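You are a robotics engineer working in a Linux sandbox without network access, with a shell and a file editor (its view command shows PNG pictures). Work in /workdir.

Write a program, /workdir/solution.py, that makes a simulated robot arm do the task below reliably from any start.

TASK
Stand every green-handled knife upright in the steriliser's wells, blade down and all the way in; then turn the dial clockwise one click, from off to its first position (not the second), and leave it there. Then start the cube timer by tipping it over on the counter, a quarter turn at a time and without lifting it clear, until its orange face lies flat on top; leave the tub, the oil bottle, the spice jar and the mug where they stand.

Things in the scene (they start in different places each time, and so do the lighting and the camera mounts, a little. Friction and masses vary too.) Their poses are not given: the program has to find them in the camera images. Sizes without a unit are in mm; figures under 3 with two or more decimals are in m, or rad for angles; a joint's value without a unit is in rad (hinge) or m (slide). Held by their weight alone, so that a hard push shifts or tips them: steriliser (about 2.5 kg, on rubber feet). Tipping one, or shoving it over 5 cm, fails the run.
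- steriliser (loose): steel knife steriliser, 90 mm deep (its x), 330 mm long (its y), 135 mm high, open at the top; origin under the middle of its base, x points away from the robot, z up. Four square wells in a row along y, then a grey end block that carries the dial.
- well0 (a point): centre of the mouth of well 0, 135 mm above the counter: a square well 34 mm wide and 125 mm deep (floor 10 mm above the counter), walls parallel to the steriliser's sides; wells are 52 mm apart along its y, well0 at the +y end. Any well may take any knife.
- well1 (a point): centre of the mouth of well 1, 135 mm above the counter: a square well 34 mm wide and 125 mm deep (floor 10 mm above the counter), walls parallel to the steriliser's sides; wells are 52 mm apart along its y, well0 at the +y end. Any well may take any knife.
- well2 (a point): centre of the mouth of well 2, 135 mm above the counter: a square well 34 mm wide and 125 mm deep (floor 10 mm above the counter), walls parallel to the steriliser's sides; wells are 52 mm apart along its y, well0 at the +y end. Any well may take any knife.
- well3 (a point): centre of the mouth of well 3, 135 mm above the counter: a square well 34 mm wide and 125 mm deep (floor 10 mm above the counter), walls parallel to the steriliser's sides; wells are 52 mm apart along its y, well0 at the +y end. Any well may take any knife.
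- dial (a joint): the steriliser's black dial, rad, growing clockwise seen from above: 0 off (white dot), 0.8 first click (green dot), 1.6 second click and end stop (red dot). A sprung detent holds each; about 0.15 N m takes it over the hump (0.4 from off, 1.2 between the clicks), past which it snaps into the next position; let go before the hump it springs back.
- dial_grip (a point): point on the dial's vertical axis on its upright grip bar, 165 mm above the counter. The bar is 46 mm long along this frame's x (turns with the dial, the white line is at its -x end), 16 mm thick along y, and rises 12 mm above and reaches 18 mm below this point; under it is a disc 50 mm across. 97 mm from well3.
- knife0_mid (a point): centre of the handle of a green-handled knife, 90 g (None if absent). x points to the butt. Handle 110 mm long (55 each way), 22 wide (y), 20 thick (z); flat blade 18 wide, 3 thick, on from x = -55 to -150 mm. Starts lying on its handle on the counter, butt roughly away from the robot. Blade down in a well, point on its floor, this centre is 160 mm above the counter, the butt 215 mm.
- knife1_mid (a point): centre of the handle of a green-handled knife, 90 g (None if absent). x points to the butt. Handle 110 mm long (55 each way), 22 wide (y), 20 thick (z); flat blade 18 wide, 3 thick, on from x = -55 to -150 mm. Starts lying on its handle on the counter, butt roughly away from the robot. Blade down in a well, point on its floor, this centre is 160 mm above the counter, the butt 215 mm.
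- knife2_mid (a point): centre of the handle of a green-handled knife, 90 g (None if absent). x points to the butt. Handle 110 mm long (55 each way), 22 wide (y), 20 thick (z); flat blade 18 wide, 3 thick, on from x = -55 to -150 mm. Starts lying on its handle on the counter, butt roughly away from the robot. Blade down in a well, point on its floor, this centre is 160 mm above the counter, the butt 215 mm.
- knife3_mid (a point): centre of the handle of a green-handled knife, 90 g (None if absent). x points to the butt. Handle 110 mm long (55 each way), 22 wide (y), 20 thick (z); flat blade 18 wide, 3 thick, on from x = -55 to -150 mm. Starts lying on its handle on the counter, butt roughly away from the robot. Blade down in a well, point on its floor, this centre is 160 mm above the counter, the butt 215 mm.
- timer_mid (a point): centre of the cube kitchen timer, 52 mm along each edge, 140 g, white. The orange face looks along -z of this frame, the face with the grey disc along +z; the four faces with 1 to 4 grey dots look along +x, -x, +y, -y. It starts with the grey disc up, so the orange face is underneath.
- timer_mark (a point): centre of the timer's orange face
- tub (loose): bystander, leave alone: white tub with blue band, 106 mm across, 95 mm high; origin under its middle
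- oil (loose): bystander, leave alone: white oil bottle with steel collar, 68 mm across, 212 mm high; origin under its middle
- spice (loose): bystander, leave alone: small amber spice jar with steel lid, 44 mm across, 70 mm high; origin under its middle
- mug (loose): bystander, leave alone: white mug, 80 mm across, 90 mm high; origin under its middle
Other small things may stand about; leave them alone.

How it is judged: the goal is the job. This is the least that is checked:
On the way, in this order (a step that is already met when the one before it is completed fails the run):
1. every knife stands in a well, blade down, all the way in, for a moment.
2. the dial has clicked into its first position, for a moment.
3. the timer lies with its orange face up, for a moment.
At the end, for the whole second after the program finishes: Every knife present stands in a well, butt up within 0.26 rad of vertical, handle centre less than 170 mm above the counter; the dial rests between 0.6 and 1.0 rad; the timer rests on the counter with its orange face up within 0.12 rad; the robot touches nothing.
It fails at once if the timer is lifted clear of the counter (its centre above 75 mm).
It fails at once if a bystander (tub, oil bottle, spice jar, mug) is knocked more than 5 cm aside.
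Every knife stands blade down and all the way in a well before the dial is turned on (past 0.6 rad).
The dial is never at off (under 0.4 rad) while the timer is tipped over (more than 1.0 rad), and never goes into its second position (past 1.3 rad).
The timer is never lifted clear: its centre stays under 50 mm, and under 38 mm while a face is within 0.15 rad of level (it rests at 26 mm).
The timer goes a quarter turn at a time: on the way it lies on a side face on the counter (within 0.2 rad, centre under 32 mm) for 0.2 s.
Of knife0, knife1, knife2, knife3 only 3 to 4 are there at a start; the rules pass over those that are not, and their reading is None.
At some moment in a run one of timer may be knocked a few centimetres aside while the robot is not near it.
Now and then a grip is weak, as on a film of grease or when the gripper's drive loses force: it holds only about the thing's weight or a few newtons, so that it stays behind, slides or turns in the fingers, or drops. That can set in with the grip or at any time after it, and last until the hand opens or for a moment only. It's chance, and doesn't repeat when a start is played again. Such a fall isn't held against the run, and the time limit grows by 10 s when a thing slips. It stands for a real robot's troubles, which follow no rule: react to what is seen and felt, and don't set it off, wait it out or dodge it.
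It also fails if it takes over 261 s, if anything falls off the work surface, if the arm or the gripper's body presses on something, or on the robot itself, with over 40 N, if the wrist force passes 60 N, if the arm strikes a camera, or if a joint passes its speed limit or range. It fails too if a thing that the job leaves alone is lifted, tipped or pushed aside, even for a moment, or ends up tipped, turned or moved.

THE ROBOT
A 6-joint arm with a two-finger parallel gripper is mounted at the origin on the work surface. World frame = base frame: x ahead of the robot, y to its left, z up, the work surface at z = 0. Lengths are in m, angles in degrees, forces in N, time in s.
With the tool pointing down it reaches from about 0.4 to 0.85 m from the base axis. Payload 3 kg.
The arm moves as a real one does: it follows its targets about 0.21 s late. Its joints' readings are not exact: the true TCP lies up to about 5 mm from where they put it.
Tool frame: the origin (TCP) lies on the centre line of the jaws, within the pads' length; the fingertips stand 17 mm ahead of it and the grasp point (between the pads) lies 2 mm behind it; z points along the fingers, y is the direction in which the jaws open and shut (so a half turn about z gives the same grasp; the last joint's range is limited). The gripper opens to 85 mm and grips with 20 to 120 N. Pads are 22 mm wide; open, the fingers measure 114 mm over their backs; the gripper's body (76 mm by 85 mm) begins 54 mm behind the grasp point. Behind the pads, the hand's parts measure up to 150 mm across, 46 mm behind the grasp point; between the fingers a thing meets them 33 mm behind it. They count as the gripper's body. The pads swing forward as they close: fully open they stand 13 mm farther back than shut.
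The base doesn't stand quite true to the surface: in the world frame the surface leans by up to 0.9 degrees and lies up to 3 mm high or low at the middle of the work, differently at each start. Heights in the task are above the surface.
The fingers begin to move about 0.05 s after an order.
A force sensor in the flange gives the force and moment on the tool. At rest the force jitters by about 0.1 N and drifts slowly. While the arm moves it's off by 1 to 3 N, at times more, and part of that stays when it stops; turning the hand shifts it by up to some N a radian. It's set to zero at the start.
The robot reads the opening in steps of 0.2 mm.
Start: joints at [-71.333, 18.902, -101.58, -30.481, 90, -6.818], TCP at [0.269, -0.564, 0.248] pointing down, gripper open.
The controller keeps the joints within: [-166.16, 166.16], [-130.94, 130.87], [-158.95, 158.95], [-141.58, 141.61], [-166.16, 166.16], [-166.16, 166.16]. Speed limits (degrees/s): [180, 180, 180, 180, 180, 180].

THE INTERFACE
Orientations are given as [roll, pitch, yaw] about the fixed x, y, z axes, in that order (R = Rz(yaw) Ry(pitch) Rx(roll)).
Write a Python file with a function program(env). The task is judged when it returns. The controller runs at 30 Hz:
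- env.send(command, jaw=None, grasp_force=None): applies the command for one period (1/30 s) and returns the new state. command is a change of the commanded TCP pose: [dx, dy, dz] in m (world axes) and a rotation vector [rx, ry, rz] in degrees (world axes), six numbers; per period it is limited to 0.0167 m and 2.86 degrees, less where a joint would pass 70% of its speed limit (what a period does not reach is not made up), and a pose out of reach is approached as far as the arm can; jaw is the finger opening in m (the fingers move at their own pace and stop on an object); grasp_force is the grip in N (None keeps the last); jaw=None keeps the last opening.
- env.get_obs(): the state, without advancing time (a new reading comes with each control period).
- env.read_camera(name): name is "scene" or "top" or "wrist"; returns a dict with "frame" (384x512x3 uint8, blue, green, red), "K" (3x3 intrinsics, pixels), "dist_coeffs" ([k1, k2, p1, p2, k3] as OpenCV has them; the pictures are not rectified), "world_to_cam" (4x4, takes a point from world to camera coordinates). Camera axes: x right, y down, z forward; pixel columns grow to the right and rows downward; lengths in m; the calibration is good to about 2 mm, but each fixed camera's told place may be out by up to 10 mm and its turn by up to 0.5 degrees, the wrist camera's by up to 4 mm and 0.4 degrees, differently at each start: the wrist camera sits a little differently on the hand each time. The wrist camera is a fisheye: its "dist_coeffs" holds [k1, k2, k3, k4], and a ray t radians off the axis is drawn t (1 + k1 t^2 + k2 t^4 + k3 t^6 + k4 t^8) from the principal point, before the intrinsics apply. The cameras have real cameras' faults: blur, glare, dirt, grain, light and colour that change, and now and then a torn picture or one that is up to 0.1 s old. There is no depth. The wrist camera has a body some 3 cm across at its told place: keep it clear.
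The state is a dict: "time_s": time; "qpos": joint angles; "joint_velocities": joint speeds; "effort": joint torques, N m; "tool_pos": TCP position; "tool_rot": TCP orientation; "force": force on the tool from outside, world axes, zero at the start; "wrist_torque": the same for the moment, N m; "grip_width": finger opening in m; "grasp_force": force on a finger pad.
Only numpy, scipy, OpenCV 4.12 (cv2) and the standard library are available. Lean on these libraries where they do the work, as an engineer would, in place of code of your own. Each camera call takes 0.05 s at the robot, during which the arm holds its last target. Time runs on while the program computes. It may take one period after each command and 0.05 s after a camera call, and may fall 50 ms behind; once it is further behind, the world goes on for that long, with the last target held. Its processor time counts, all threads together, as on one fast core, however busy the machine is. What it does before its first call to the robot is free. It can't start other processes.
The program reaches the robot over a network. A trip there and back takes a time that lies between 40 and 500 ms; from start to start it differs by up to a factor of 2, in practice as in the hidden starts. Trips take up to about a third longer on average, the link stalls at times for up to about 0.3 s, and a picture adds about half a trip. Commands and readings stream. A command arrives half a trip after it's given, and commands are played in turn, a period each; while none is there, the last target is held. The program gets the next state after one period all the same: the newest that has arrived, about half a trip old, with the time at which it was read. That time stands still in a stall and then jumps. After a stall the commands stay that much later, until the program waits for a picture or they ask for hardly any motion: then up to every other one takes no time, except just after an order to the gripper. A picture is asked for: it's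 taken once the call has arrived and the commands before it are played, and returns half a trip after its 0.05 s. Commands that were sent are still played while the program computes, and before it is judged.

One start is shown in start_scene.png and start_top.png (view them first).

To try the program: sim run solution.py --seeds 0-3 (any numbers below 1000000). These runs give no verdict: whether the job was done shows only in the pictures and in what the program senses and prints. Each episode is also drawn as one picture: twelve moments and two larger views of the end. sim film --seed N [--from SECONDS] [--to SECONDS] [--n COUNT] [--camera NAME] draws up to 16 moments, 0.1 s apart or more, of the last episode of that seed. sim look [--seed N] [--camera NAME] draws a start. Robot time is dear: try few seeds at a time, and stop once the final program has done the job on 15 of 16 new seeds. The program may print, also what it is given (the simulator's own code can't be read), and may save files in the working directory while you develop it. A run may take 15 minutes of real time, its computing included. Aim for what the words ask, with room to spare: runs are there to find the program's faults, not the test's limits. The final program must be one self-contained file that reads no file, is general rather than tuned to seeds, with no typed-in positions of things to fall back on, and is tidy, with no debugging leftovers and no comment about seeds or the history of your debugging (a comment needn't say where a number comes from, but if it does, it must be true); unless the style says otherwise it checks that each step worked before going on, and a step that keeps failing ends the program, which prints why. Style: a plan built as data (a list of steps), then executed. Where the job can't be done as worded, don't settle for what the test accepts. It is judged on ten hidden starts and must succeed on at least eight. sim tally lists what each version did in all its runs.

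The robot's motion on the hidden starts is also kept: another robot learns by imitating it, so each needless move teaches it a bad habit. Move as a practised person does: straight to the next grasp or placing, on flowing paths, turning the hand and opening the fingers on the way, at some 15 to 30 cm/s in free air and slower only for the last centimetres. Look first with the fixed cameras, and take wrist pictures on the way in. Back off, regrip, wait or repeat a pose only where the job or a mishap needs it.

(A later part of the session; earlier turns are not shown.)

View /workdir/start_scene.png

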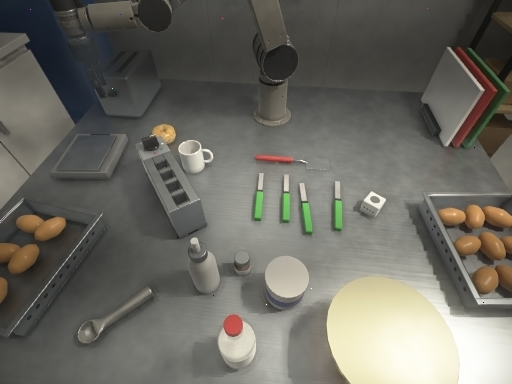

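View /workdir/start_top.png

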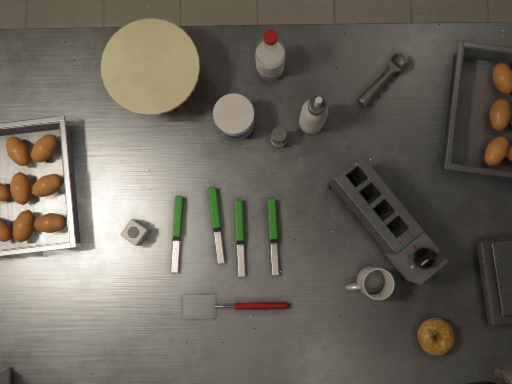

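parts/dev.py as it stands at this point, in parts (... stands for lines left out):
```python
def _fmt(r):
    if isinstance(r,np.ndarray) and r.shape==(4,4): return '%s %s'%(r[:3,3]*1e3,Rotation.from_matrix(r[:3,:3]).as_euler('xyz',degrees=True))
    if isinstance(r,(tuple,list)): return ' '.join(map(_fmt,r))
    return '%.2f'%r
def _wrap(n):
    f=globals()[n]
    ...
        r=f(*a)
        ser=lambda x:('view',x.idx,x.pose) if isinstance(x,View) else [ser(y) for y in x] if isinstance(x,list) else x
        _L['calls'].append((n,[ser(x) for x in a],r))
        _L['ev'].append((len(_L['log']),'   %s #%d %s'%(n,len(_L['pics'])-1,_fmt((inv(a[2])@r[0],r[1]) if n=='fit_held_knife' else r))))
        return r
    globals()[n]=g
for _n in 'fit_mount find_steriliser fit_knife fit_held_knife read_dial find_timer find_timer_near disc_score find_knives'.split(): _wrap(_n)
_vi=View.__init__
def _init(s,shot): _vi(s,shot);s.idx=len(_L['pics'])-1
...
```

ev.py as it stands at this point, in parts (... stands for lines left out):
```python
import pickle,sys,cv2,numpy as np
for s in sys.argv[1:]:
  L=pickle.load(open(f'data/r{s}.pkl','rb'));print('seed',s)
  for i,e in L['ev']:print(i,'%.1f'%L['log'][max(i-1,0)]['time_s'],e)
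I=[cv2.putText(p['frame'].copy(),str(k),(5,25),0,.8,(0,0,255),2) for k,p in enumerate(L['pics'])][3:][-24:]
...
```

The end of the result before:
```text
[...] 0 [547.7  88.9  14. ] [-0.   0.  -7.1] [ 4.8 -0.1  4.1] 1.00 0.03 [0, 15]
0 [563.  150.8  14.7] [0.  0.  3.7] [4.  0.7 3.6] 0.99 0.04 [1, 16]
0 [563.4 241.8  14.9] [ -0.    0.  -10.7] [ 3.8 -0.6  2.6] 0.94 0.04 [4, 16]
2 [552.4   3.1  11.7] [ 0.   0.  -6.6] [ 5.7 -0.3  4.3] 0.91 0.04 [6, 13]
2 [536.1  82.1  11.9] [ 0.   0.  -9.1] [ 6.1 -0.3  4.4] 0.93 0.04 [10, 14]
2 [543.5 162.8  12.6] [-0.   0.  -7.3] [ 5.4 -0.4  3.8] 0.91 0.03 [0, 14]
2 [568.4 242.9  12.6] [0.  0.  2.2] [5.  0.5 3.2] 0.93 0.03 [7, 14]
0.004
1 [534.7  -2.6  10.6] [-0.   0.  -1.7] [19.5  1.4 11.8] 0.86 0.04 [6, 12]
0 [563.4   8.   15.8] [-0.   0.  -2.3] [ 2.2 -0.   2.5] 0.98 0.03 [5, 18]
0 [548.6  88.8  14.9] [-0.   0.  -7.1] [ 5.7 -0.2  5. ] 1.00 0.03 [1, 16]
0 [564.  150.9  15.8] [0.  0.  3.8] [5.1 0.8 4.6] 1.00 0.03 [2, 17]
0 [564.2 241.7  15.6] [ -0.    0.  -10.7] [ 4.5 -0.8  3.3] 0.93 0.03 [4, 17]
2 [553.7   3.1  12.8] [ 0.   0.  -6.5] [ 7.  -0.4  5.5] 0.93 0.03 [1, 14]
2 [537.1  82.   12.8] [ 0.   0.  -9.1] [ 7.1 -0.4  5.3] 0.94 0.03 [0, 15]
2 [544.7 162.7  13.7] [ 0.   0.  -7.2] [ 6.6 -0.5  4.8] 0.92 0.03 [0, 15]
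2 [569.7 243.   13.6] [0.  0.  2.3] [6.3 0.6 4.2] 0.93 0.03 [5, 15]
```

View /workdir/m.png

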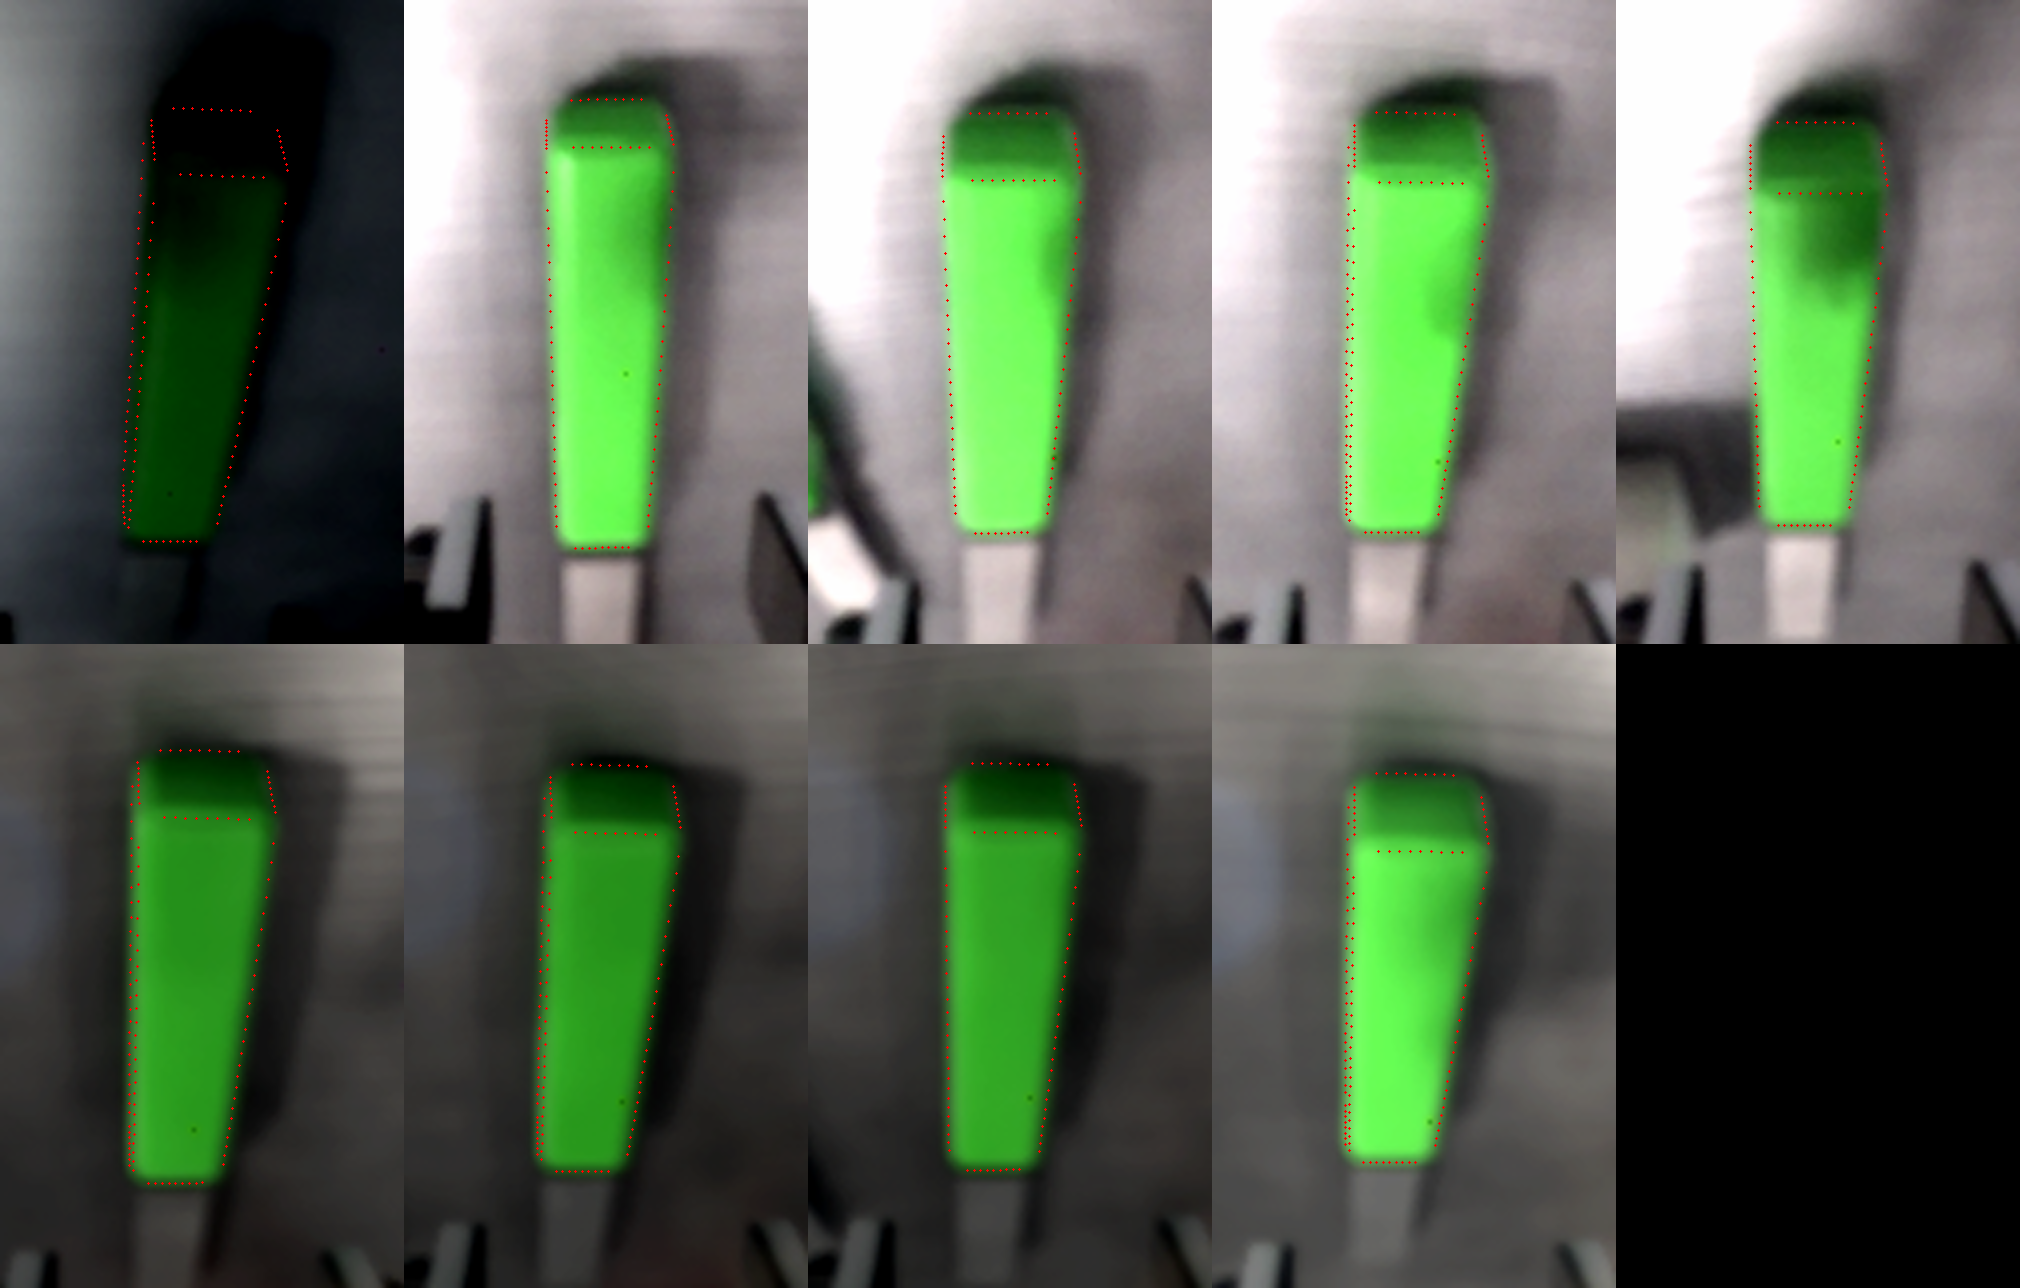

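```bash
cd /workdir; python3 - <<'E'
from ed import *
span("def fit_held_knife","def read_dial",'''def handle_match(views, poses, seen_from=-0.051):
    """For each pose, how well green fills the handle (from x = seen_from on) and stops at its edge."""
    inside = np.array(list(product(np.linspace(seen_from, 0.051, 12), (-0.008, 0.008), (-0.007, 0.007))))
    outside = np.array([*product(np.linspace(seen_from, 0.05, 4), (-0.015, 0.015), (-0.016, 0.016)),
                        *product((0.064, 0.070, 0.076), (-0.005, 0.005), (-0.007, 0.007))])
    merit = 0
    for view, (points, weight) in product(views, ((inside, 1), (outside, -0.7))):
        world = points @ poses[:, :3, :3].transpose(0, 2, 1) + poses[:, None, :3, 3]
        pixels = view.project(world).reshape(len(poses), -1, 2)
        merit += weight * np.minimum(sample(view.green, pixels) / 4, 1).mean(axis=1)
    return merit / len(views)


def fit_held_knife(wrist, scene, tool, held):
    """A held knife's pose in the tool frame: between the pads it can only slide and pivot."""
    def pose_of(slide=0.0, depth=0.0, pivot=0.0):
        return tool @ shift(z=0.008) @ turn(Y, pivot) @ shift(z=-0.008) @ held @ shift(slide, 0, depth)

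    def refine(slide, depth, pivot):
        # The scene camera sees the knife from the side, which gives the pivot; the wrist camera the rest.
        start = pose_of(slide, depth, pivot)
        seen, scene_share = fit_edges([(scene, scene.chroma, handle_outline), (scene, scene.tone, lambda eye: BLADE)],
                                      lambda p: pose_of(slide + p[0], depth + p[1], pivot + p[2]),
                                      [0.006, 0.006, 4], (4, 3, 2))
        pivot += np.degrees(np.cross(start[:3, 0], seen[:3, 0]) @ tool[:3, 1])
        start = pose_of(slide, depth, pivot)

        def beyond_fingers(eye):
            outline = handle_outline(eye)
            return outline[apply(inv(tool) @ start, outline[:, :3])[:, 0] > -0.015]

        pose, share = fit_edges([(wrist, wrist.chroma, beyond_fingers)], lambda p: start @ shift(*p),
                                [0.008, 0.001, 0.0007], (10, 4, 2))
        butt = wrist.at(wrist.green, apply(pose, np.outer((0.045, 0.05, 0.075), X)))
        return inv(tool) @ pose, share > 0.6 and scene_share > 0.5 and butt[:2].max() > 2 > butt[2]

    pose, good = refine(0, 0, 0)
    if good and angle_between(pose[:3, 0], held[:3, 0]) < 5:
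        return pose, True
    options = list(product(np.arange(-0.054, 0.055, 0.006), (-0.004, 0, 0.004), np.arange(-48, 49, 4)))
    merit = handle_match([wrist, scene], np.array([pose_of(*option) for option in options]))
    return refine(*options[merit.argmax()])[0], merit.max() > 0.25


def find_in_well(views, mouth):
    """The pose of a knife that has dropped into the well with this mouth, or None."""
    steps = np.arange(-0.018, 0.0181, 0.003)
    poses = np.array([mouth @ upright([x, y, -depth], 0)
                      for x, y, depth in product(steps, steps, (WELL_DEPTH, TIP - HANDLE_HALF[0]))])
    merit = np.array([handle_match([view], poses, seen_from=0.01) for view in views])
    best = merit.sum(axis=0).argmax()
    return poses[best] if merit[:, best].min() > 0.5 else None


''')
span("def upright","class Job","")
rep("def handle_outline",'''def upright(point, yaw):
    """A knife's pose, blade down, with its point at `point`."""
    return flat_pose(point, yaw) @ turn(Y, -90) @ shift(x=TIP)


def handle_outline''')
rep('''    blade = [edge([-0.068, y, 0], [-TIP, y, 0], Y, 0) for y in (-0.009, 0.009)]\n''','')
rep("[*blade, bolster]","[BLADE, bolster]")
rep("CUBE_TOP = ","BLADE = np.vstack([edge([-0.068, y, 0], [-TIP, y, 0], Y, 0) for y in (-0.009, 0.009)])\nCUBE_TOP = ")
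span("def find_knives","    eye, knives",'''def loose_green(view, standing):
    """The picture's greenness without the knives that stand in wells."""
    image = view.green.copy()
    for pose in standing:
        corners = apply(pose, list(product((-0.025, 0.062), (-0.022, 0.022), (-0.028, 0.028))))
        cv2.fillConvexPoly(image, cv2.convexHull(view.project(corners).round().astype(np.int32)), 0)
    return image


def loose_handles(view, standing):
    return green_bars(view, loose_green(view, standing), REACH_CENTRE + 0.015 * Z, REACH, 0.003)


def find_knives(top, scene, standing):
    """Poses of the knives that lie about; `standing` are the poses of those already in wells."""
    scene_green = loose_green(scene, standing)
''')
rep("green_bars(top, images[0], REACH_CENTRE + 0.015 * Z, REACH, 0.003)","loose_handles(top, standing)")
rep("images[1]","scene_green")
rep("def fit_knife",'''def find_laid_knives(top, scene):
    """The knives as they start, flat and butt away from the robot. Glare may hide one from either camera."""
    knives = []
    for a, b in loose_handles(top, []) + loose_handles(scene, []):
        middle = np.append((a + b)[:2] / 2, HANDLE_HALF[2])
        if all(np.linalg.norm(middle - pose[:3, 3]) > 0.04 for pose in knives):
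            knives.append(knife_pose(middle, (b - a) * np.sign((b - a) @ middle)))
    return knives[:len(WELL_Y)]


def fit_knife''')
span("# Spheres (x, y","def solve_arm",'''# Spheres (x, y, z, radius, weight) around the camera, body, knuckles and fingers, in the tool
# frame. A gap counts by its weight: the fingers are meant to come close to things.
HAND_SPHERES = np.array(
    [(0.071, -0.011, -0.124, 0.020, 1)]
    + [(0, 0, z, 0.044, 1) for z in (-0.095, -0.14, -0.19, -0.24)]
    + [(0, y, z, 0.016, 1.5) for y in (-0.052, 0.052) for z in (-0.05, -0.085)]
    + [(0, y, z, 0.010, 3) for y in (-0.024, 0.024) for z in (-0.025, 0)])


''')
rep("np.c_[knife, np.zeros(len(knife))]","np.c_[knife, [(0.008, 2)] * len(knife)]")
rep("0.055, 0.04, 0.04])\n","0.055, 0.04, 0.04])\n        weights = np.append(spheres[:, 4], np.ones(len(arm)))\n")
rep('''        if passing or not self.dial_on:
            cylinders += [(*self.timer[:2, 3], 0.037, 2 * CUBE_HALF)]
''','')
rep('''STERILISER_HALF)
        distance''','''STERILISER_HALF)
        if passing or not self.dial_on:
            gaps.append(np.abs(apply(inv(self.timer), centres)) - CUBE_HALF)
        distance''')
rep("(distance - radii).min(axis=1)","(weights * (distance - radii)).min(axis=1)")
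rep("TIMER_FORCE = 20, 20, 50","TIMER_FORCE = 20, 20, 25")
rep("that stop a move\n","that stop a move\nPRESS, PRESS_GAIN = 6.0, 0.0003             # N on the timer's edge while it rolls; m/s for each N amiss\nATTEMPTS = 4\n")
rep("        self.snags = 0\n\n","        self.timer_grasp = self.gauge = None\n        self.way_out = None                  # the pose by which the hand leaves its present place\n        self.snags = 0\n\n")
rep("    def wait(self",'''    def ease_off(self):
        """Take back the part of the commanded motion that the arm has not made."""
        goal = shift(z=0.005) @ self.pose
        count = 2 + int(np.linalg.norm((goal - self.target)[:3, 3]) / 0.01
                        + np.degrees(Rotation.from_matrix((inv(goal) @ self.target)[:3, :3]).magnitude()) / 2)
        for pose in trace([self.target, goal], count):
            self.send(pose)

    def wait(self''')
span("    def counter_height","    def standing",'''    def counter_height(self, point):
        """From a plane through the heights seen so far, drawn towards the level plane z = 0."""
        points = np.array(self.counter_points) - [*point[:2], 0]
        design = np.vstack([np.c_[points[:, :2], np.ones(len(points))], np.diag([0.2, 0.2, 0.35])])
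        return np.linalg.lstsq(design, np.append(points[:, 2], np.zeros(3)))[0][2]

    def mouth(self, well):
        return self.steriliser @ shift(0, WELL_Y[well], RIM)

    def track_timer(self, view):
        """Follow the timer in a fixed camera's picture, in case it has been knocked aside."""
        timer, share = find_timer_near(view, self.timer, True)
        if share > 0.7 and edge_score(view, view.tone, moved(timer, CUBE_DISC)) > 0.35:
            self.timer = timer

''')
rep("self.steriliser @ upright([0, WELL_Y[well], RIM - WELL_DEPTH], 0)","self.mouth(well) @ upright(-WELL_DEPTH * Z, 0)")
rep("""self.steriliser @ shift(0, WELL_Y[well], RIM + blade - depth) @ turn(X, -1) @ turn(Y, 2.5)
                @ upright(-blade * Z, yaw) for""","""self.mouth(well) @ shift(z=blade - depth) @ turn(X, -1) @ turn(Y, 2.5) @ upright(-blade * Z, yaw)
                for""")
rep("WELL_DEPTH - 0.002)]","WELL_DEPTH - 0.003)]")
rep("[shift(z=z) @ knife @ grasp for z in (0, 0.06)]","[knife @ shift(z=z) @ grasp for z in (0, 0.06)]")
rep("0.0125)","0.013)")
span("    def survey","    @staticmethod\n    def sticks_out",'''    def survey(self):
        """Find everything with the fixed cameras."""
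        top, scene = self.arm.look("top"), self.arm.look("scene")
        self.steriliser, share = find_steriliser(top)
        from_scene, scene_share = find_steriliser(scene, self.steriliser)
        if share < 0.6 or scene_share < 0.5:
            raise Failure("the fixed cameras cannot make out the steriliser")
        self.camera_fix["scene"] = shift(*(self.steriliser - from_scene)[:3, 3])
        scene.pose = self.camera_fix["scene"] @ scene.pose
        self.timer, share = find_timer(top, scene, self.steriliser_circles())
        if share < 0.5:
            raise Failure("the fixed cameras cannot make out the timer")
        self.lying = find_laid_knives(top, scene)
        if len(self.lying) < 3:
            raise Failure(f"only {len(self.lying)} knives are in sight")
        self.knife_places = list(self.lying)
        knives = [(*apply(pose, x * X)[:2], 0.02) for pose in self.lying for x in np.linspace(-TIP, 0.05, 6)]
        self.bystanders = find_bystanders(
            top, scene, self.steriliser_circles() + knives + [(*self.timer[:2, 3], 0.05)])

    def sight_wells(self):
        """On the way to the knives, place the wrist camera on the hand and the wells before it."""
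        arm = self.arm
        first = arm.look("wrist")
        told = inv(arm.pose) @ first.pose
        self.travel(self.steriliser @ shift(-0.04, WELL_Y.mean(), RIM + 0.11) @ turn(Z, 25) @ lean(0), FULL_OPENING)
        view = arm.look("wrist", 0.2)
        tool = view.pose @ inv(told)
        mount = fit_mount([first, view], told)
        view.pose = tool @ mount
        steriliser, share = find_steriliser(view, self.steriliser)
        if share < 0.5:
            raise Failure("the wrist camera cannot make out the wells")
        for name, fix in self.camera_fix.items():
            self.camera_fix[name] = shift(*(steriliser - self.steriliser)[:3, 3]) @ fix
        self.steriliser, self.mount, arm.mount_fix = steriliser, mount, inv(told) @ mount
        self.counter_points = [steriliser[:3, 3]]

    def pick_knife(self):
        self.lying.sort(key=lambda pose: np.linalg.norm((pose - self.steriliser)[:2, 3]) - 10 * pose[2, 3])
        rough = self.lying[0]
        flat = rough[2, 3] < HANDLE_HALF[2] + 0.001
        guess = shift(z=self.counter_height(rough[:3, 3]) + 0.002) @ rough if flat else rough
        grasp = self.plan_grasp(guess)
        self.travel(guess @ shift(z=0.06) @ grasp, KNIFE_OPENING)
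        knife = self.wrist_fit(lambda view: fit_knife(view, guess, flat), 0.5, "the knife")
        if flat:
            self.counter_points.append(knife[:3, 3] - HANDLE_HALF[2] * Z)
        # The fixed cameras misplace the knife's neighbours as much as the knife, so the grasp still fits.
        fingertips = apply(knife @ grasp, [(x, 0, 0.017) for x in (-0.011, 0.011)])[:, 2].min()
        tool = shift(z=max(0, self.counter_height(knife[:3, 3]) + 0.002 - fingertips)) @ knife @ grasp
        self.way_out = knife @ shift(z=0.06) @ grasp
        self.approach([(knife @ shift(z=0.03) @ grasp, NEAR), (tool, SLOW)])
        self.arm.close(KNIFE_FORCE, KNIFE_WIDTHS, "a knife's handle")
        self.lying.pop(0)
        self.held, self.way_out = inv(tool) @ knife, None

    def stand_knife(self):
        arm, well = self.arm, self.next_well()
        cost, poses = self.plan_insertion(self.held, well)
        if cost < np.inf:
            self.carry(poses[0])
            self.check_hold()
            cost, poses = self.plan_insertion(self.held, well)
        if cost == np.inf:
            self.lay_knife()
            raise Failure("the knife had to be laid down for a better grip")
        # After a snag, try a little to one side.
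        aside = self.steriliser[:3, :2] @ [(0, 0), (0, 0.003), (0.004, -0.002), (-0.004, -0.002)][self.snags % 4]
        above, entering, seated = (shift(*aside) @ pose for pose in poses)
        if np.linalg.norm(apply((above - arm.target) @ self.held, -TIP * X)) > 0.015:
            self.carry(above)
            arm.wait(0.3)
        try:
            self.approach([(shift(z=-0.008) @ above, NEAR), (entering, NEAR), (seated, SLOW)], fully=True)
            if self.knife_lost():
                raise Failure("the knife slipped out of the fingers")
            if self.sticks_out(arm.look("wrist"), seated @ self.held):
                raise Failure("the knife did not go all the way into the well")
        except Failure:
            self.snags += 1
            raise
        arm.release(0.034)
        self.held, self.snags, self.way_out = None, 0, seated @ shift(z=-0.065)
        self.filled.append(well)

    def knife_lost(self):
        return self.arm.width < KNIFE_WIDTHS[0]

    def carry(self, goal):
        """Take the held knife to a tool pose, first lifting it clear of where it is."""
        start = self.arm.target
        knife = start @ self.held
        hanging = knife[2, 0] > 0.7
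        rise = max(0, RIM + 0.025 - apply(knife, -TIP * X)[2]) if hanging else 0.04
        lifted = shift(z=rise) @ start
        if not self.arm.move([(lifted, 1.5 * NEAR)] + self.route(lifted, goal, self.held), self.knife_lost):
            raise Failure("the knife slipped out of the fingers")

    def check_hold(self):
        """Measure how the knife sits in the hand, for it may have slid or turned."""
        scene, wrist = self.fixed_view("scene"), self.arm.look("wrist")
        held, good = fit_held_knife(wrist, scene, wrist.pose @ inv(self.mount), self.held)
        if not good:
            raise Failure("the cameras cannot make out the knife in the hand")
        self.held = held
        if any(np.linalg.norm((pose - self.timer)[:2, 3]) < 0.2 for pose in self.lying[:1]):
            self.track_timer(scene)

''')
rep("def lay_knife(self, lifted)","def lay_knife(self)")
rep("""        arm.move([(lifted, NEAR)] + self.route(lifted, above, self.held) + [(down, SLOW)])
        arm.wait(0.2)
""","""        self.carry(above)
        self.approach([(down, SLOW)], fully=True)
""")
rep("""        self.lying.append(knife)
        raise Failure("the knife had to be laid down for a better grip")
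""","")
rep("+ 0.014], yaw)","+ 0.017], yaw)")
rep("""        self.count_knives()
        if self.lying:
            raise Failure("a knife is still not in a well")
""","""        top = self.fixed_view("top")
        if len(self.filled) < len(WELL_Y) and loose_handles(top, self.standing()):
            raise Failure("a knife is still not in a well")
        self.track_timer(top)
        self.way_out = shift(z=0.06) @ grasp(self.dial_angle)
""")
rep("""        self.gauge = self.approach([(ahead, NEAR), (tool, 1.5 * SLOW)])""","""        self.gauge = self.approach([(ahead, NEAR), (tool, 1.5 * SLOW)])
        self.arm.wait(0.1)""")
span("    def tip_timer","    # ---- moves shared",'''    def tip_timer(self):
        """Roll the timer a quarter turn over its bottom edge, keeping that edge pressed on the counter."""
        arm, cube, sink = self.arm, self.timer, 0.0
        arm.close(TIMER_FORCE, TIMER_WIDTHS, "the timer")
        grasp = self.timer_grasp.copy()
        grasp[:3, 3] = apply(inv(cube), arm.pose[:3, 3])

        def pose_at(fraction):
            nonlocal sink
            if arm.width < TIMER_WIDTHS[0]:
                raise Failure("the timer slipped out of the fingers")
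            speed = np.clip(PRESS_GAIN * (PRESS - self.gauge()[2]), -0.008, 0.003)
            sink = np.clip(sink + speed * DT, -0.006, 0.006)
            return shift(z=-sink) @ self.tipped(cube, 90 * fraction) @ grasp

        self.roll_heading = cube[:3, 0]
        self.timer = cube @ shift(x=2 * CUBE_HALF)
        self.sweep(pose_at, 2.8)
        arm.wait(0.15)
        arm.release(FULL_OPENING)
        if self.turns_left == 2:
            self.wrist_fit(lambda view: (None, disc_score(view, self.tipped(cube, 90))),
                           0.3, "the grey disc on the timer's side", settle=0.1)
        else:
            arm.move([(arm.target @ shift(z=-0.05), NEAR),
                      (self.timer @ shift(z=0.13) @ turn(Y, 60) @ self.timer_grasp, FAST)])
            self.wrist_fit(lambda view: (None, shows_orange(view, self.timer, Z)), True, "the orange face on top")
        self.turns_left -= 1

''')
rep("DIAL_OPENING, FULL_OPENING = 0.036, 0.085","DIAL_OPENING, DIAL_WIDTHS = 0.036, (0.012, 0.021)\nFULL_OPENING, TIMER_WIDTHS = 0.085, (0.047, 0.057)")
rep("DIAL_FORCE, (0.012, 0.021)","DIAL_FORCE, DIAL_WIDTHS")
rep("offset * (1 - fraction)","offset * (1 - fraction) ** 12")
span("    def count_knives",None,'''    def recover(self):
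        """Free the hand and look at how things stand, so that the plan can be made anew."""
        arm = self.arm
        arm.wait(1.0, arm.arrived)
        if self.mount is None or (self.held is not None and not self.knife_lost()):
            arm.wait(0.3)
        elif self.dial_on:
            self.review_timer()
        else:
            self.review_knives()

    def review_knives(self):
        arm, dropped = self.arm, self.held is not None
        self.held = None
        arm.release(DIAL_OPENING)
        if self.way_out is None and dropped and self.risk([arm.target], passing=True) > 0:
            self.way_out = arm.target @ shift(z=-0.065)
        start = arm.target if self.way_out is None else self.way_out
        # The arm may hide a knife: if one is missing, swing it aside and look again.
        towards_middle = -np.sign(start[1, 3] + 0.1)
        for swing in (None, 40 * towards_middle, -30 * towards_middle):
            if swing is not None:
                self.travel(turn(Z, heading(start[:, 3]) + swing) @ shift(0.5, 0, 0.28) @ lean(0), KNIFE_OPENING)
                arm.wait(0.2)
            top, scene = self.fixed_view("top"), self.fixed_view("scene")
            standing, caught = self.standing(), []
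            if dropped and (fallen := find_in_well([top, scene], self.mouth(self.next_well()))) is not None:
                standing.append(fallen)
                if apply(inv(self.steriliser), fallen[:3, 3])[2] < 0.17:
                    self.filled.append(self.next_well())
                    dropped, self.snags = False, 0
                else:
                    caught = [fallen]
            self.lying = caught + find_knives(top, scene, standing)
            self.lying = self.lying[:len(WELL_Y) - len(self.filled)]
            if len(self.lying) + len(self.filled) >= len(self.knife_places) and not (
                    swing is None and any(self.hidden(pose, view) for pose in self.lying for view in (top, scene))):
                self.track_timer(top)
                return
        raise Failure("a knife is nowhere to be seen")

    def hidden(self, knife, view):
        """Whether the hand or wrist is in the way of the camera's view of this knife's handle."""
        tool = self.arm.target
        wrist = apply(tool, -HAND * Z)
        parts = np.vstack([np.linspace(tool[:3, 3], wrist, 6), np.linspace(wrist, solve_arm(tool[None])[1][0], 6)])
        rays = unit(apply(knife, np.outer((-0.055, 0, 0.055), X)) - view.pose[:3, 3])
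        return np.linalg.norm(np.cross(rays[:, None], parts - view.pose[:3, 3]), axis=2).min() < 0.04

    def review_timer(self):
        arm = self.arm
        arm.release(FULL_OPENING)
        if arm.target[2, 3] < 0.08:
            self.way_out = shift(z=0.02) @ arm.target @ shift(z=-0.06)
        yaw = heading(arm.target[:, 1]) + 90
        self.travel(flat_pose([*self.timer[:2, 3], 0.15], yaw) @ lean(0), FULL_OPENING)
        guess = shift(*self.timer[:2, 3], self.counter_height(self.timer[:3, 3]) + CUBE_HALF)
        views = [arm.look("wrist", 0.3), self.fixed_view("scene")]
        cubes = [find_timer_near(view, guess, disc)[0] for view in views for disc in (True, False)]
        self.timer = max(cubes, key=lambda cube: sum(cube_score(view, cube, False) for view in views))
        if any(shows_orange(view, self.timer, Z) for view in views):
            self.turns_left = 0
        elif self.roll_heading is None or disc_score(views[0], self.timer) > 0.4:
            self.turns_left = 2
        else:
            self.turns_left = 1
            for normal in (X, -X, Y, -Y):
                if any(shows_orange(view, self.timer, normal) for view in views):
                    self.roll_heading = -self.timer[:3, :3] @ normal


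# ---------------------------------------------------------------- the plan

class Step(NamedTuple):
    name: str
    run: Callable[[], None]


def make_plan(job):
    """The steps that are left, given what is known and what has been done."""
    if not job.knife_places:
        return [Step("survey the counter", job.survey)]
    plan, number = [], len(job.filled) + 1
    if job.mount is None:
        plan.append(Step("sight the wells", job.sight_wells))
    if job.held is not None:
        plan.append(Step(f"stand knife {number} in a well", job.stand_knife))
        number += 1
    for k in range(number, number + len(job.lying)):
        plan += [Step(f"pick up knife {k}", job.pick_knife), Step(f"stand knife {k} in a well", job.stand_knife)]
    if not job.dial_on:
        plan.append(Step("turn the dial one click", job.turn_dial))
    if job.turns_left:
        plan.append(Step("reach for the timer", job.reach_timer))
        if job.turns_left == 2:
            plan += [Step("tip the timer onto its side", job.tip_timer), Step("swing the hand back", job.swing_back)]
        plan.append(Step("tip the timer orange face up", job.tip_timer))
    return plan


def execute(plan):
    """Run the steps in turn; returns the one that failed, if any."""
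    for step in plan:
        try:
            step.run()
        except Failure as failure:
            print(f"failed: {step.name}: {failure}")
            return step
        print(f"done: {step.name}")
    return None


def program(env):
    job, failures = Job(env), Counter()
    while plan := make_plan(job):
        if failed := execute(plan):
            failures[failed.name] += 1
            try:
                if failures[failed.name] == ATTEMPTS:
                    raise Failure(f"'{failed.name}' has failed {ATTEMPTS} times")
                job.recover()
            except Failure as failure:
                print(f"giving up: {failure}")
                return
    print("the job is done")
''')
rep("from dataclasses import dataclass\n","from collections import Counter\n")
rep("from itertools import product\n","from itertools import product\nfrom typing import Callable, NamedTuple\n")
rep("""    start = max(starts, key=lambda pose: edge_score(
        view, view.tone, moved(pose, cube_outline(apply(inv(pose), view.pose[:3, 3]), disc))))
""","""    start = max(starts, key=lambda pose: cube_score(view, pose, disc))
""")
rep("def fit_timer",'''def cube_score(view, cube, disc):
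    return edge_score(view, view.tone, moved(cube, cube_outline(apply(inv(cube), view.pose[:3, 3]), disc)))


def fit_timer''')
save()
d=open('parts/dev.py').read()
d=d.replace("inv(a[2])@r[0]","inv(a[3])@r[0]").replace("find_knives'","find_knives find_laid_knives find_in_well'").replace("    return '%.2f'%r","    return 'None' if r is None else '%.2f'%r")
open('parts/dev.py','w').write(d)
E
sed -i 's/TAG\\|done: \[spr\]/TAG\\|done: \\|printed:\\|drawn/' go.sh
cat > st.py <<'E'
# per-step force range, weak grips, and fit results
import pickle,sys,numpy as np
for s in sys.argv[1:]:
  L=pickle.load(open(f'data/r{s}.pkl','rb'));G=L['log'];print('seed',s);last=0
  for i,e in L['ev']:
    if e[0]!=' ':
      if i>last+3:
        F=np.array([o['force'] for o in G[max(last,i-110 if 'tip' not in e else 0):i]]);d=np.linalg.norm(F-np.median(F,0),axis=1).max()
        weak=sum(o['jaw']==0 and 0<o['grasp_force']<14 and o['grip_width']>.012 for o in G[last:i])
        if d>13 or weak>2 or e[0]!='d':print('  %d %.1f %s F%.0f weak%d'%(i,G[i-1]['time_s'],e,d,weak))
      last=i
    elif i>0 and 'mount' not in e:print('  ',i,e)
E
time ./go.sh 0-3; python3 st.py 0 1 2 3
```

```text
seed 0: ran (86.93 s, 0.91 s of it while the program computed)
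  peaks (forces smoothed over 0.04 s; joint_speed as a share of its limit): {'wrist_N': 47.88, 'joint_speed': 0.56}
      7.5 failed: stand knife 1 in a well: the knife slipped out of the fingers
     19.9 failed: stand knife 1 in a well: the hand ran into something on its way in
     39.2 failed: stand knife 3 in a well: the knife slipped out of the fingers
     85.4 the job is done
seed 1: ran (54.18 s, 0.57 s of it while the program computed)
  peaks (forces smoothed over 0.04 s; joint_speed as a share of its limit): {'wrist_N': 39.34, 'joint_speed': 0.56}
     52.7 the job is done
seed 2: stopped at 25.26 s: the arm or the gripper's body pressed on something with over 40 N (gripper body on knife3_c0) (25.26 s, 0.61 s of it while the program computed)
  peaks (forces smoothed over 0.04 s; joint_speed as a share of its limit): {'wrist_N': 53.98, 'joint_speed': 0.52}
     21.3 failed: stand knife 2 in a well: the hand ran into something on its way in
seed 3: ran (54.68 s, 0.57 s of it while the program computed)
  peaks (forces smoothed over 0.04 s; joint_speed as a share of its limit): {'wrist_N': 39.62, 'joint_speed': 0.55}
     53.2 the job is done
4 run
seed 0
   65    find_steriliser #3 [ 539.9 -311.1    4. ] [  0.    0.  -66.3] 0.79
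   116    fit_knife #4 [563.    7.9  15.3] [-0.   0.  -2.4] 0.99
  167 6.9 done: pick up knife 1 F21 weak0
  185 7.5 failed: stand knife 1 in a well: the knife slipped out of the fingers F8 weak11
   206    find_in_well #6 None
   206    find_knives #6 [549.7  90.4  10. ] [ 0.   0.  -6.8] [566.1 152.8  10. ] [0.  0.  5.1] [570.3 244.1  10. ] [  0.    0.  -11.1]
   269    find_in_well #8 None
   269    find_knives #8 [550.   90.3  10. ] [ 0.   0.  -6.9] [566.3 152.7  10. ] [0.  0.  5.4] [563.4   8.5  10. ] [ 0.   0.  -3.8] [570.3 244.1  10. ] [  0.    0.  -11.1]
   269    find_timer_near #8 [486.4 364.8  26. ] [ 0.   0.  -4.2] 0.91
   334    fit_knife #9 [564.2   7.8  16.8] [ 0.   0.  -3.3] 0.99
  385 15.2 done: pick up knife 1 F19 weak0
   450    fit_held_knife #11 [-2.1  1.3 -0.1] [ 0.   2.2 -0. ] 1.00
  518 19.9 failed: stand knife 1 in a well: the hand ran into something on its way in F51 weak0
   565    fit_held_knife #13 [9.9 0.1 0.2] [ 0.  -3.1  0. ] 1.00
   712    fit_knife #15 [549.7  88.9  15.6] [-0.   0.  -7.1] 1.00
  764 28.9 done: pick up knife 2 F19 weak0
   835    fit_held_knife #17 [-1.8  0.9  0.3] [-0.   2.5 -0. ] 1.00
   980    fit_knife #19 [565.9 151.   17. ] [0.  0.  3.8] 0.95
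  1031 38.6 done: pick up knife 3 F18 weak0
  1049 39.2 failed: stand knife 3 in a well: the knife slipped out of the fingers F10 weak11
   1068    find_in_well #21 None
   1068    find_knives #21 [570.2 244.   10. ] [  0.    0.  -11.4]
   1132    find_in_well #23 None
   1132    find_knives #23 [564.6 152.7  10. ] [0.  0.  4.8] [569.7 244.3  10. ] [  0.    0.  -11.2]
   1132    find_timer_near #23 [502.8 313.7  26. ] [ 0.  0. 84.] 0.94
   1200    fit_knife #24 [565.7 151.   17.6] [0.  0.  3.2] 1.00
  1251 46.8 done: pick up knife 3 F17 weak0
   1328    fit_held_knife #26 [-1.   1.2 -0. ] [-0.   1.6  0. ] 1.00
   1328    find_timer_near #26 [490.3 320.6  26. ] [ 0.   0.  79.6] 0.79
   1486    fit_knife #28 [565.3 241.6  16.7] [ -0.    0.  -10.6] 0.95
  1538 57.0 done: pick up knife 4 F18 weak0
   1623    fit_held_knife #30 [-0.9  0.9  0. ] [-0.   1.4  0. ] 1.00
   1753    find_timer_near #33 [502.8 313.8  26. ] [ 0.   0.  83.6] 0.97
   1846    read_dial #34 45.00 4.63
  1846 68.0 done: turn the dial one click F30 weak0
   1955    find_timer_near #35 [436.  378.4  32.4] [ 0.   0.  23.9] 0.32
   1961    find_timer_near #36 [435.7 382.7  31.6] [ 0.  0. 30.] 0.31
   1967    find_timer_near #37 [502.1 311.6  33.1] [ 0.   0.  82.8] 0.61
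   2127    disc_score #38 0.68
  2127 78.0 done: tip the timer onto its side F50 weak0
  2346 85.4 done: tip the timer orange face up F21 weak1
seed 1
   67    find_steriliser #3 [ 533.2 -283.2    3.2] [  0.    0.  -52.9] 0.86
   114    fit_knife #4 [535.6  -2.6  11. ] [-0.   0.  -1.8] 0.84
   230    fit_held_knife #6 [0.3 0.6 0.1] [-0.  1.  0.] 1.00
   371    fit_knife #8 [546.9  70.1  10.7] [-0.  0. -1.] 0.82
   492    fit_held_knife #10 [ 1.1  0.6 -0.1] [-0.   0.4  0. ] 1.00
   492    find_timer_near #10 [512.9 369.   26. ] [0.  0.  5.1] 0.94
   641    fit_knife #12 [528.1 238.2  12.2] [-0.   0.  -5.3] 0.88
   774    fit_held_knife #14 [ 1.   0.9 -0. ] [-0.   0.7  0. ] 1.00
   901    find_timer_near #17 [517.5 371.7  26. ] [ 0.  0. 10.] 0.99
   994    read_dial #18 40.00 4.30
  994 35.9 done: turn the dial one click F13 weak0
   1108    find_timer_near #19 [491.2 338.7  27.3] [0.  0.  5.2] 0.95
   1274    disc_score #20 0.47
  1274 45.5 done: tip the timer onto its side F47 weak1
  1487 52.7 done: tip the timer orange face up F31 weak1
seed 2
   64    find_steriliser #3 [ 515.7 -311.     0.2] [  0.    0.  -65.4] 0.84
   115    fit_knife #4 [553.6   3.   12.4] [ 0.   0.  -6.5] 0.94
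   232    fit_held_knife #6 [-2.7  0.6  0. ] [ 0.   2.5 -0. ] 1.00
   374    fit_knife #8 [537.7  81.9  13.4] [ 0.   0.  -9.1] 0.99
   497    fit_held_knife #10 [-2.3  0.6  0.4] [-0.   2.8  0. ] 1.00
  566 21.3 failed: stand knife 2 in a well: the hand ran into something on its way in F62 weak0
   613    fit_held_knife #12 [12.1  0.3 -0.4] [-0.  -2.7 -0. ] 1.00
seed 3
   62    find_steriliser #3 [ 504.1 -312.2   -0.7] [  0.    0.  -58.2] 0.92
   119    fit_knife #4 [556.6  72.1   7.8] [-0.   0.  -4.7] 0.91
   240    fit_held_knife #6 [-0.7  1.  -0.3] [ 0.  -0.5 -0. ] 1.00
   380    fit_knife #8 [541.3 162.3   7.4] [ 0.   0.  -7.2] 0.91
   508    fit_held_knife #10 [ 0.   1.1 -0.5] [ 0.  -1.8  0. ] 1.00
   508    find_timer_near #10 [507.4 359.5  26. ] [0.  0.  8.3] 1.00
   660    fit_knife #12 [532.6 242.6   7. ] [-0.  -0.   8.4] 0.91
   797    fit_held_knife #14 [-0.3  0.9 -0.5] [ 0.  -2.3 -0. ] 1.00
   920    find_timer_near #17 [465.1 363.6  26. ] [0.  0.  6.3] 0.97
   1013    read_dial #18 40.00 6.41
   1128    find_timer_near #19 [468.5 365.9  23.2] [0.  0.  7.4] 0.99
   1290    disc_score #20 0.75
  1290 46.0 done: tip the timer onto its side F36 weak1
  1503 53.2 done: tip the timer orange face up F28 weak1

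real	2m0.163s
user	0m0.064s
sys	0m0.004s
```

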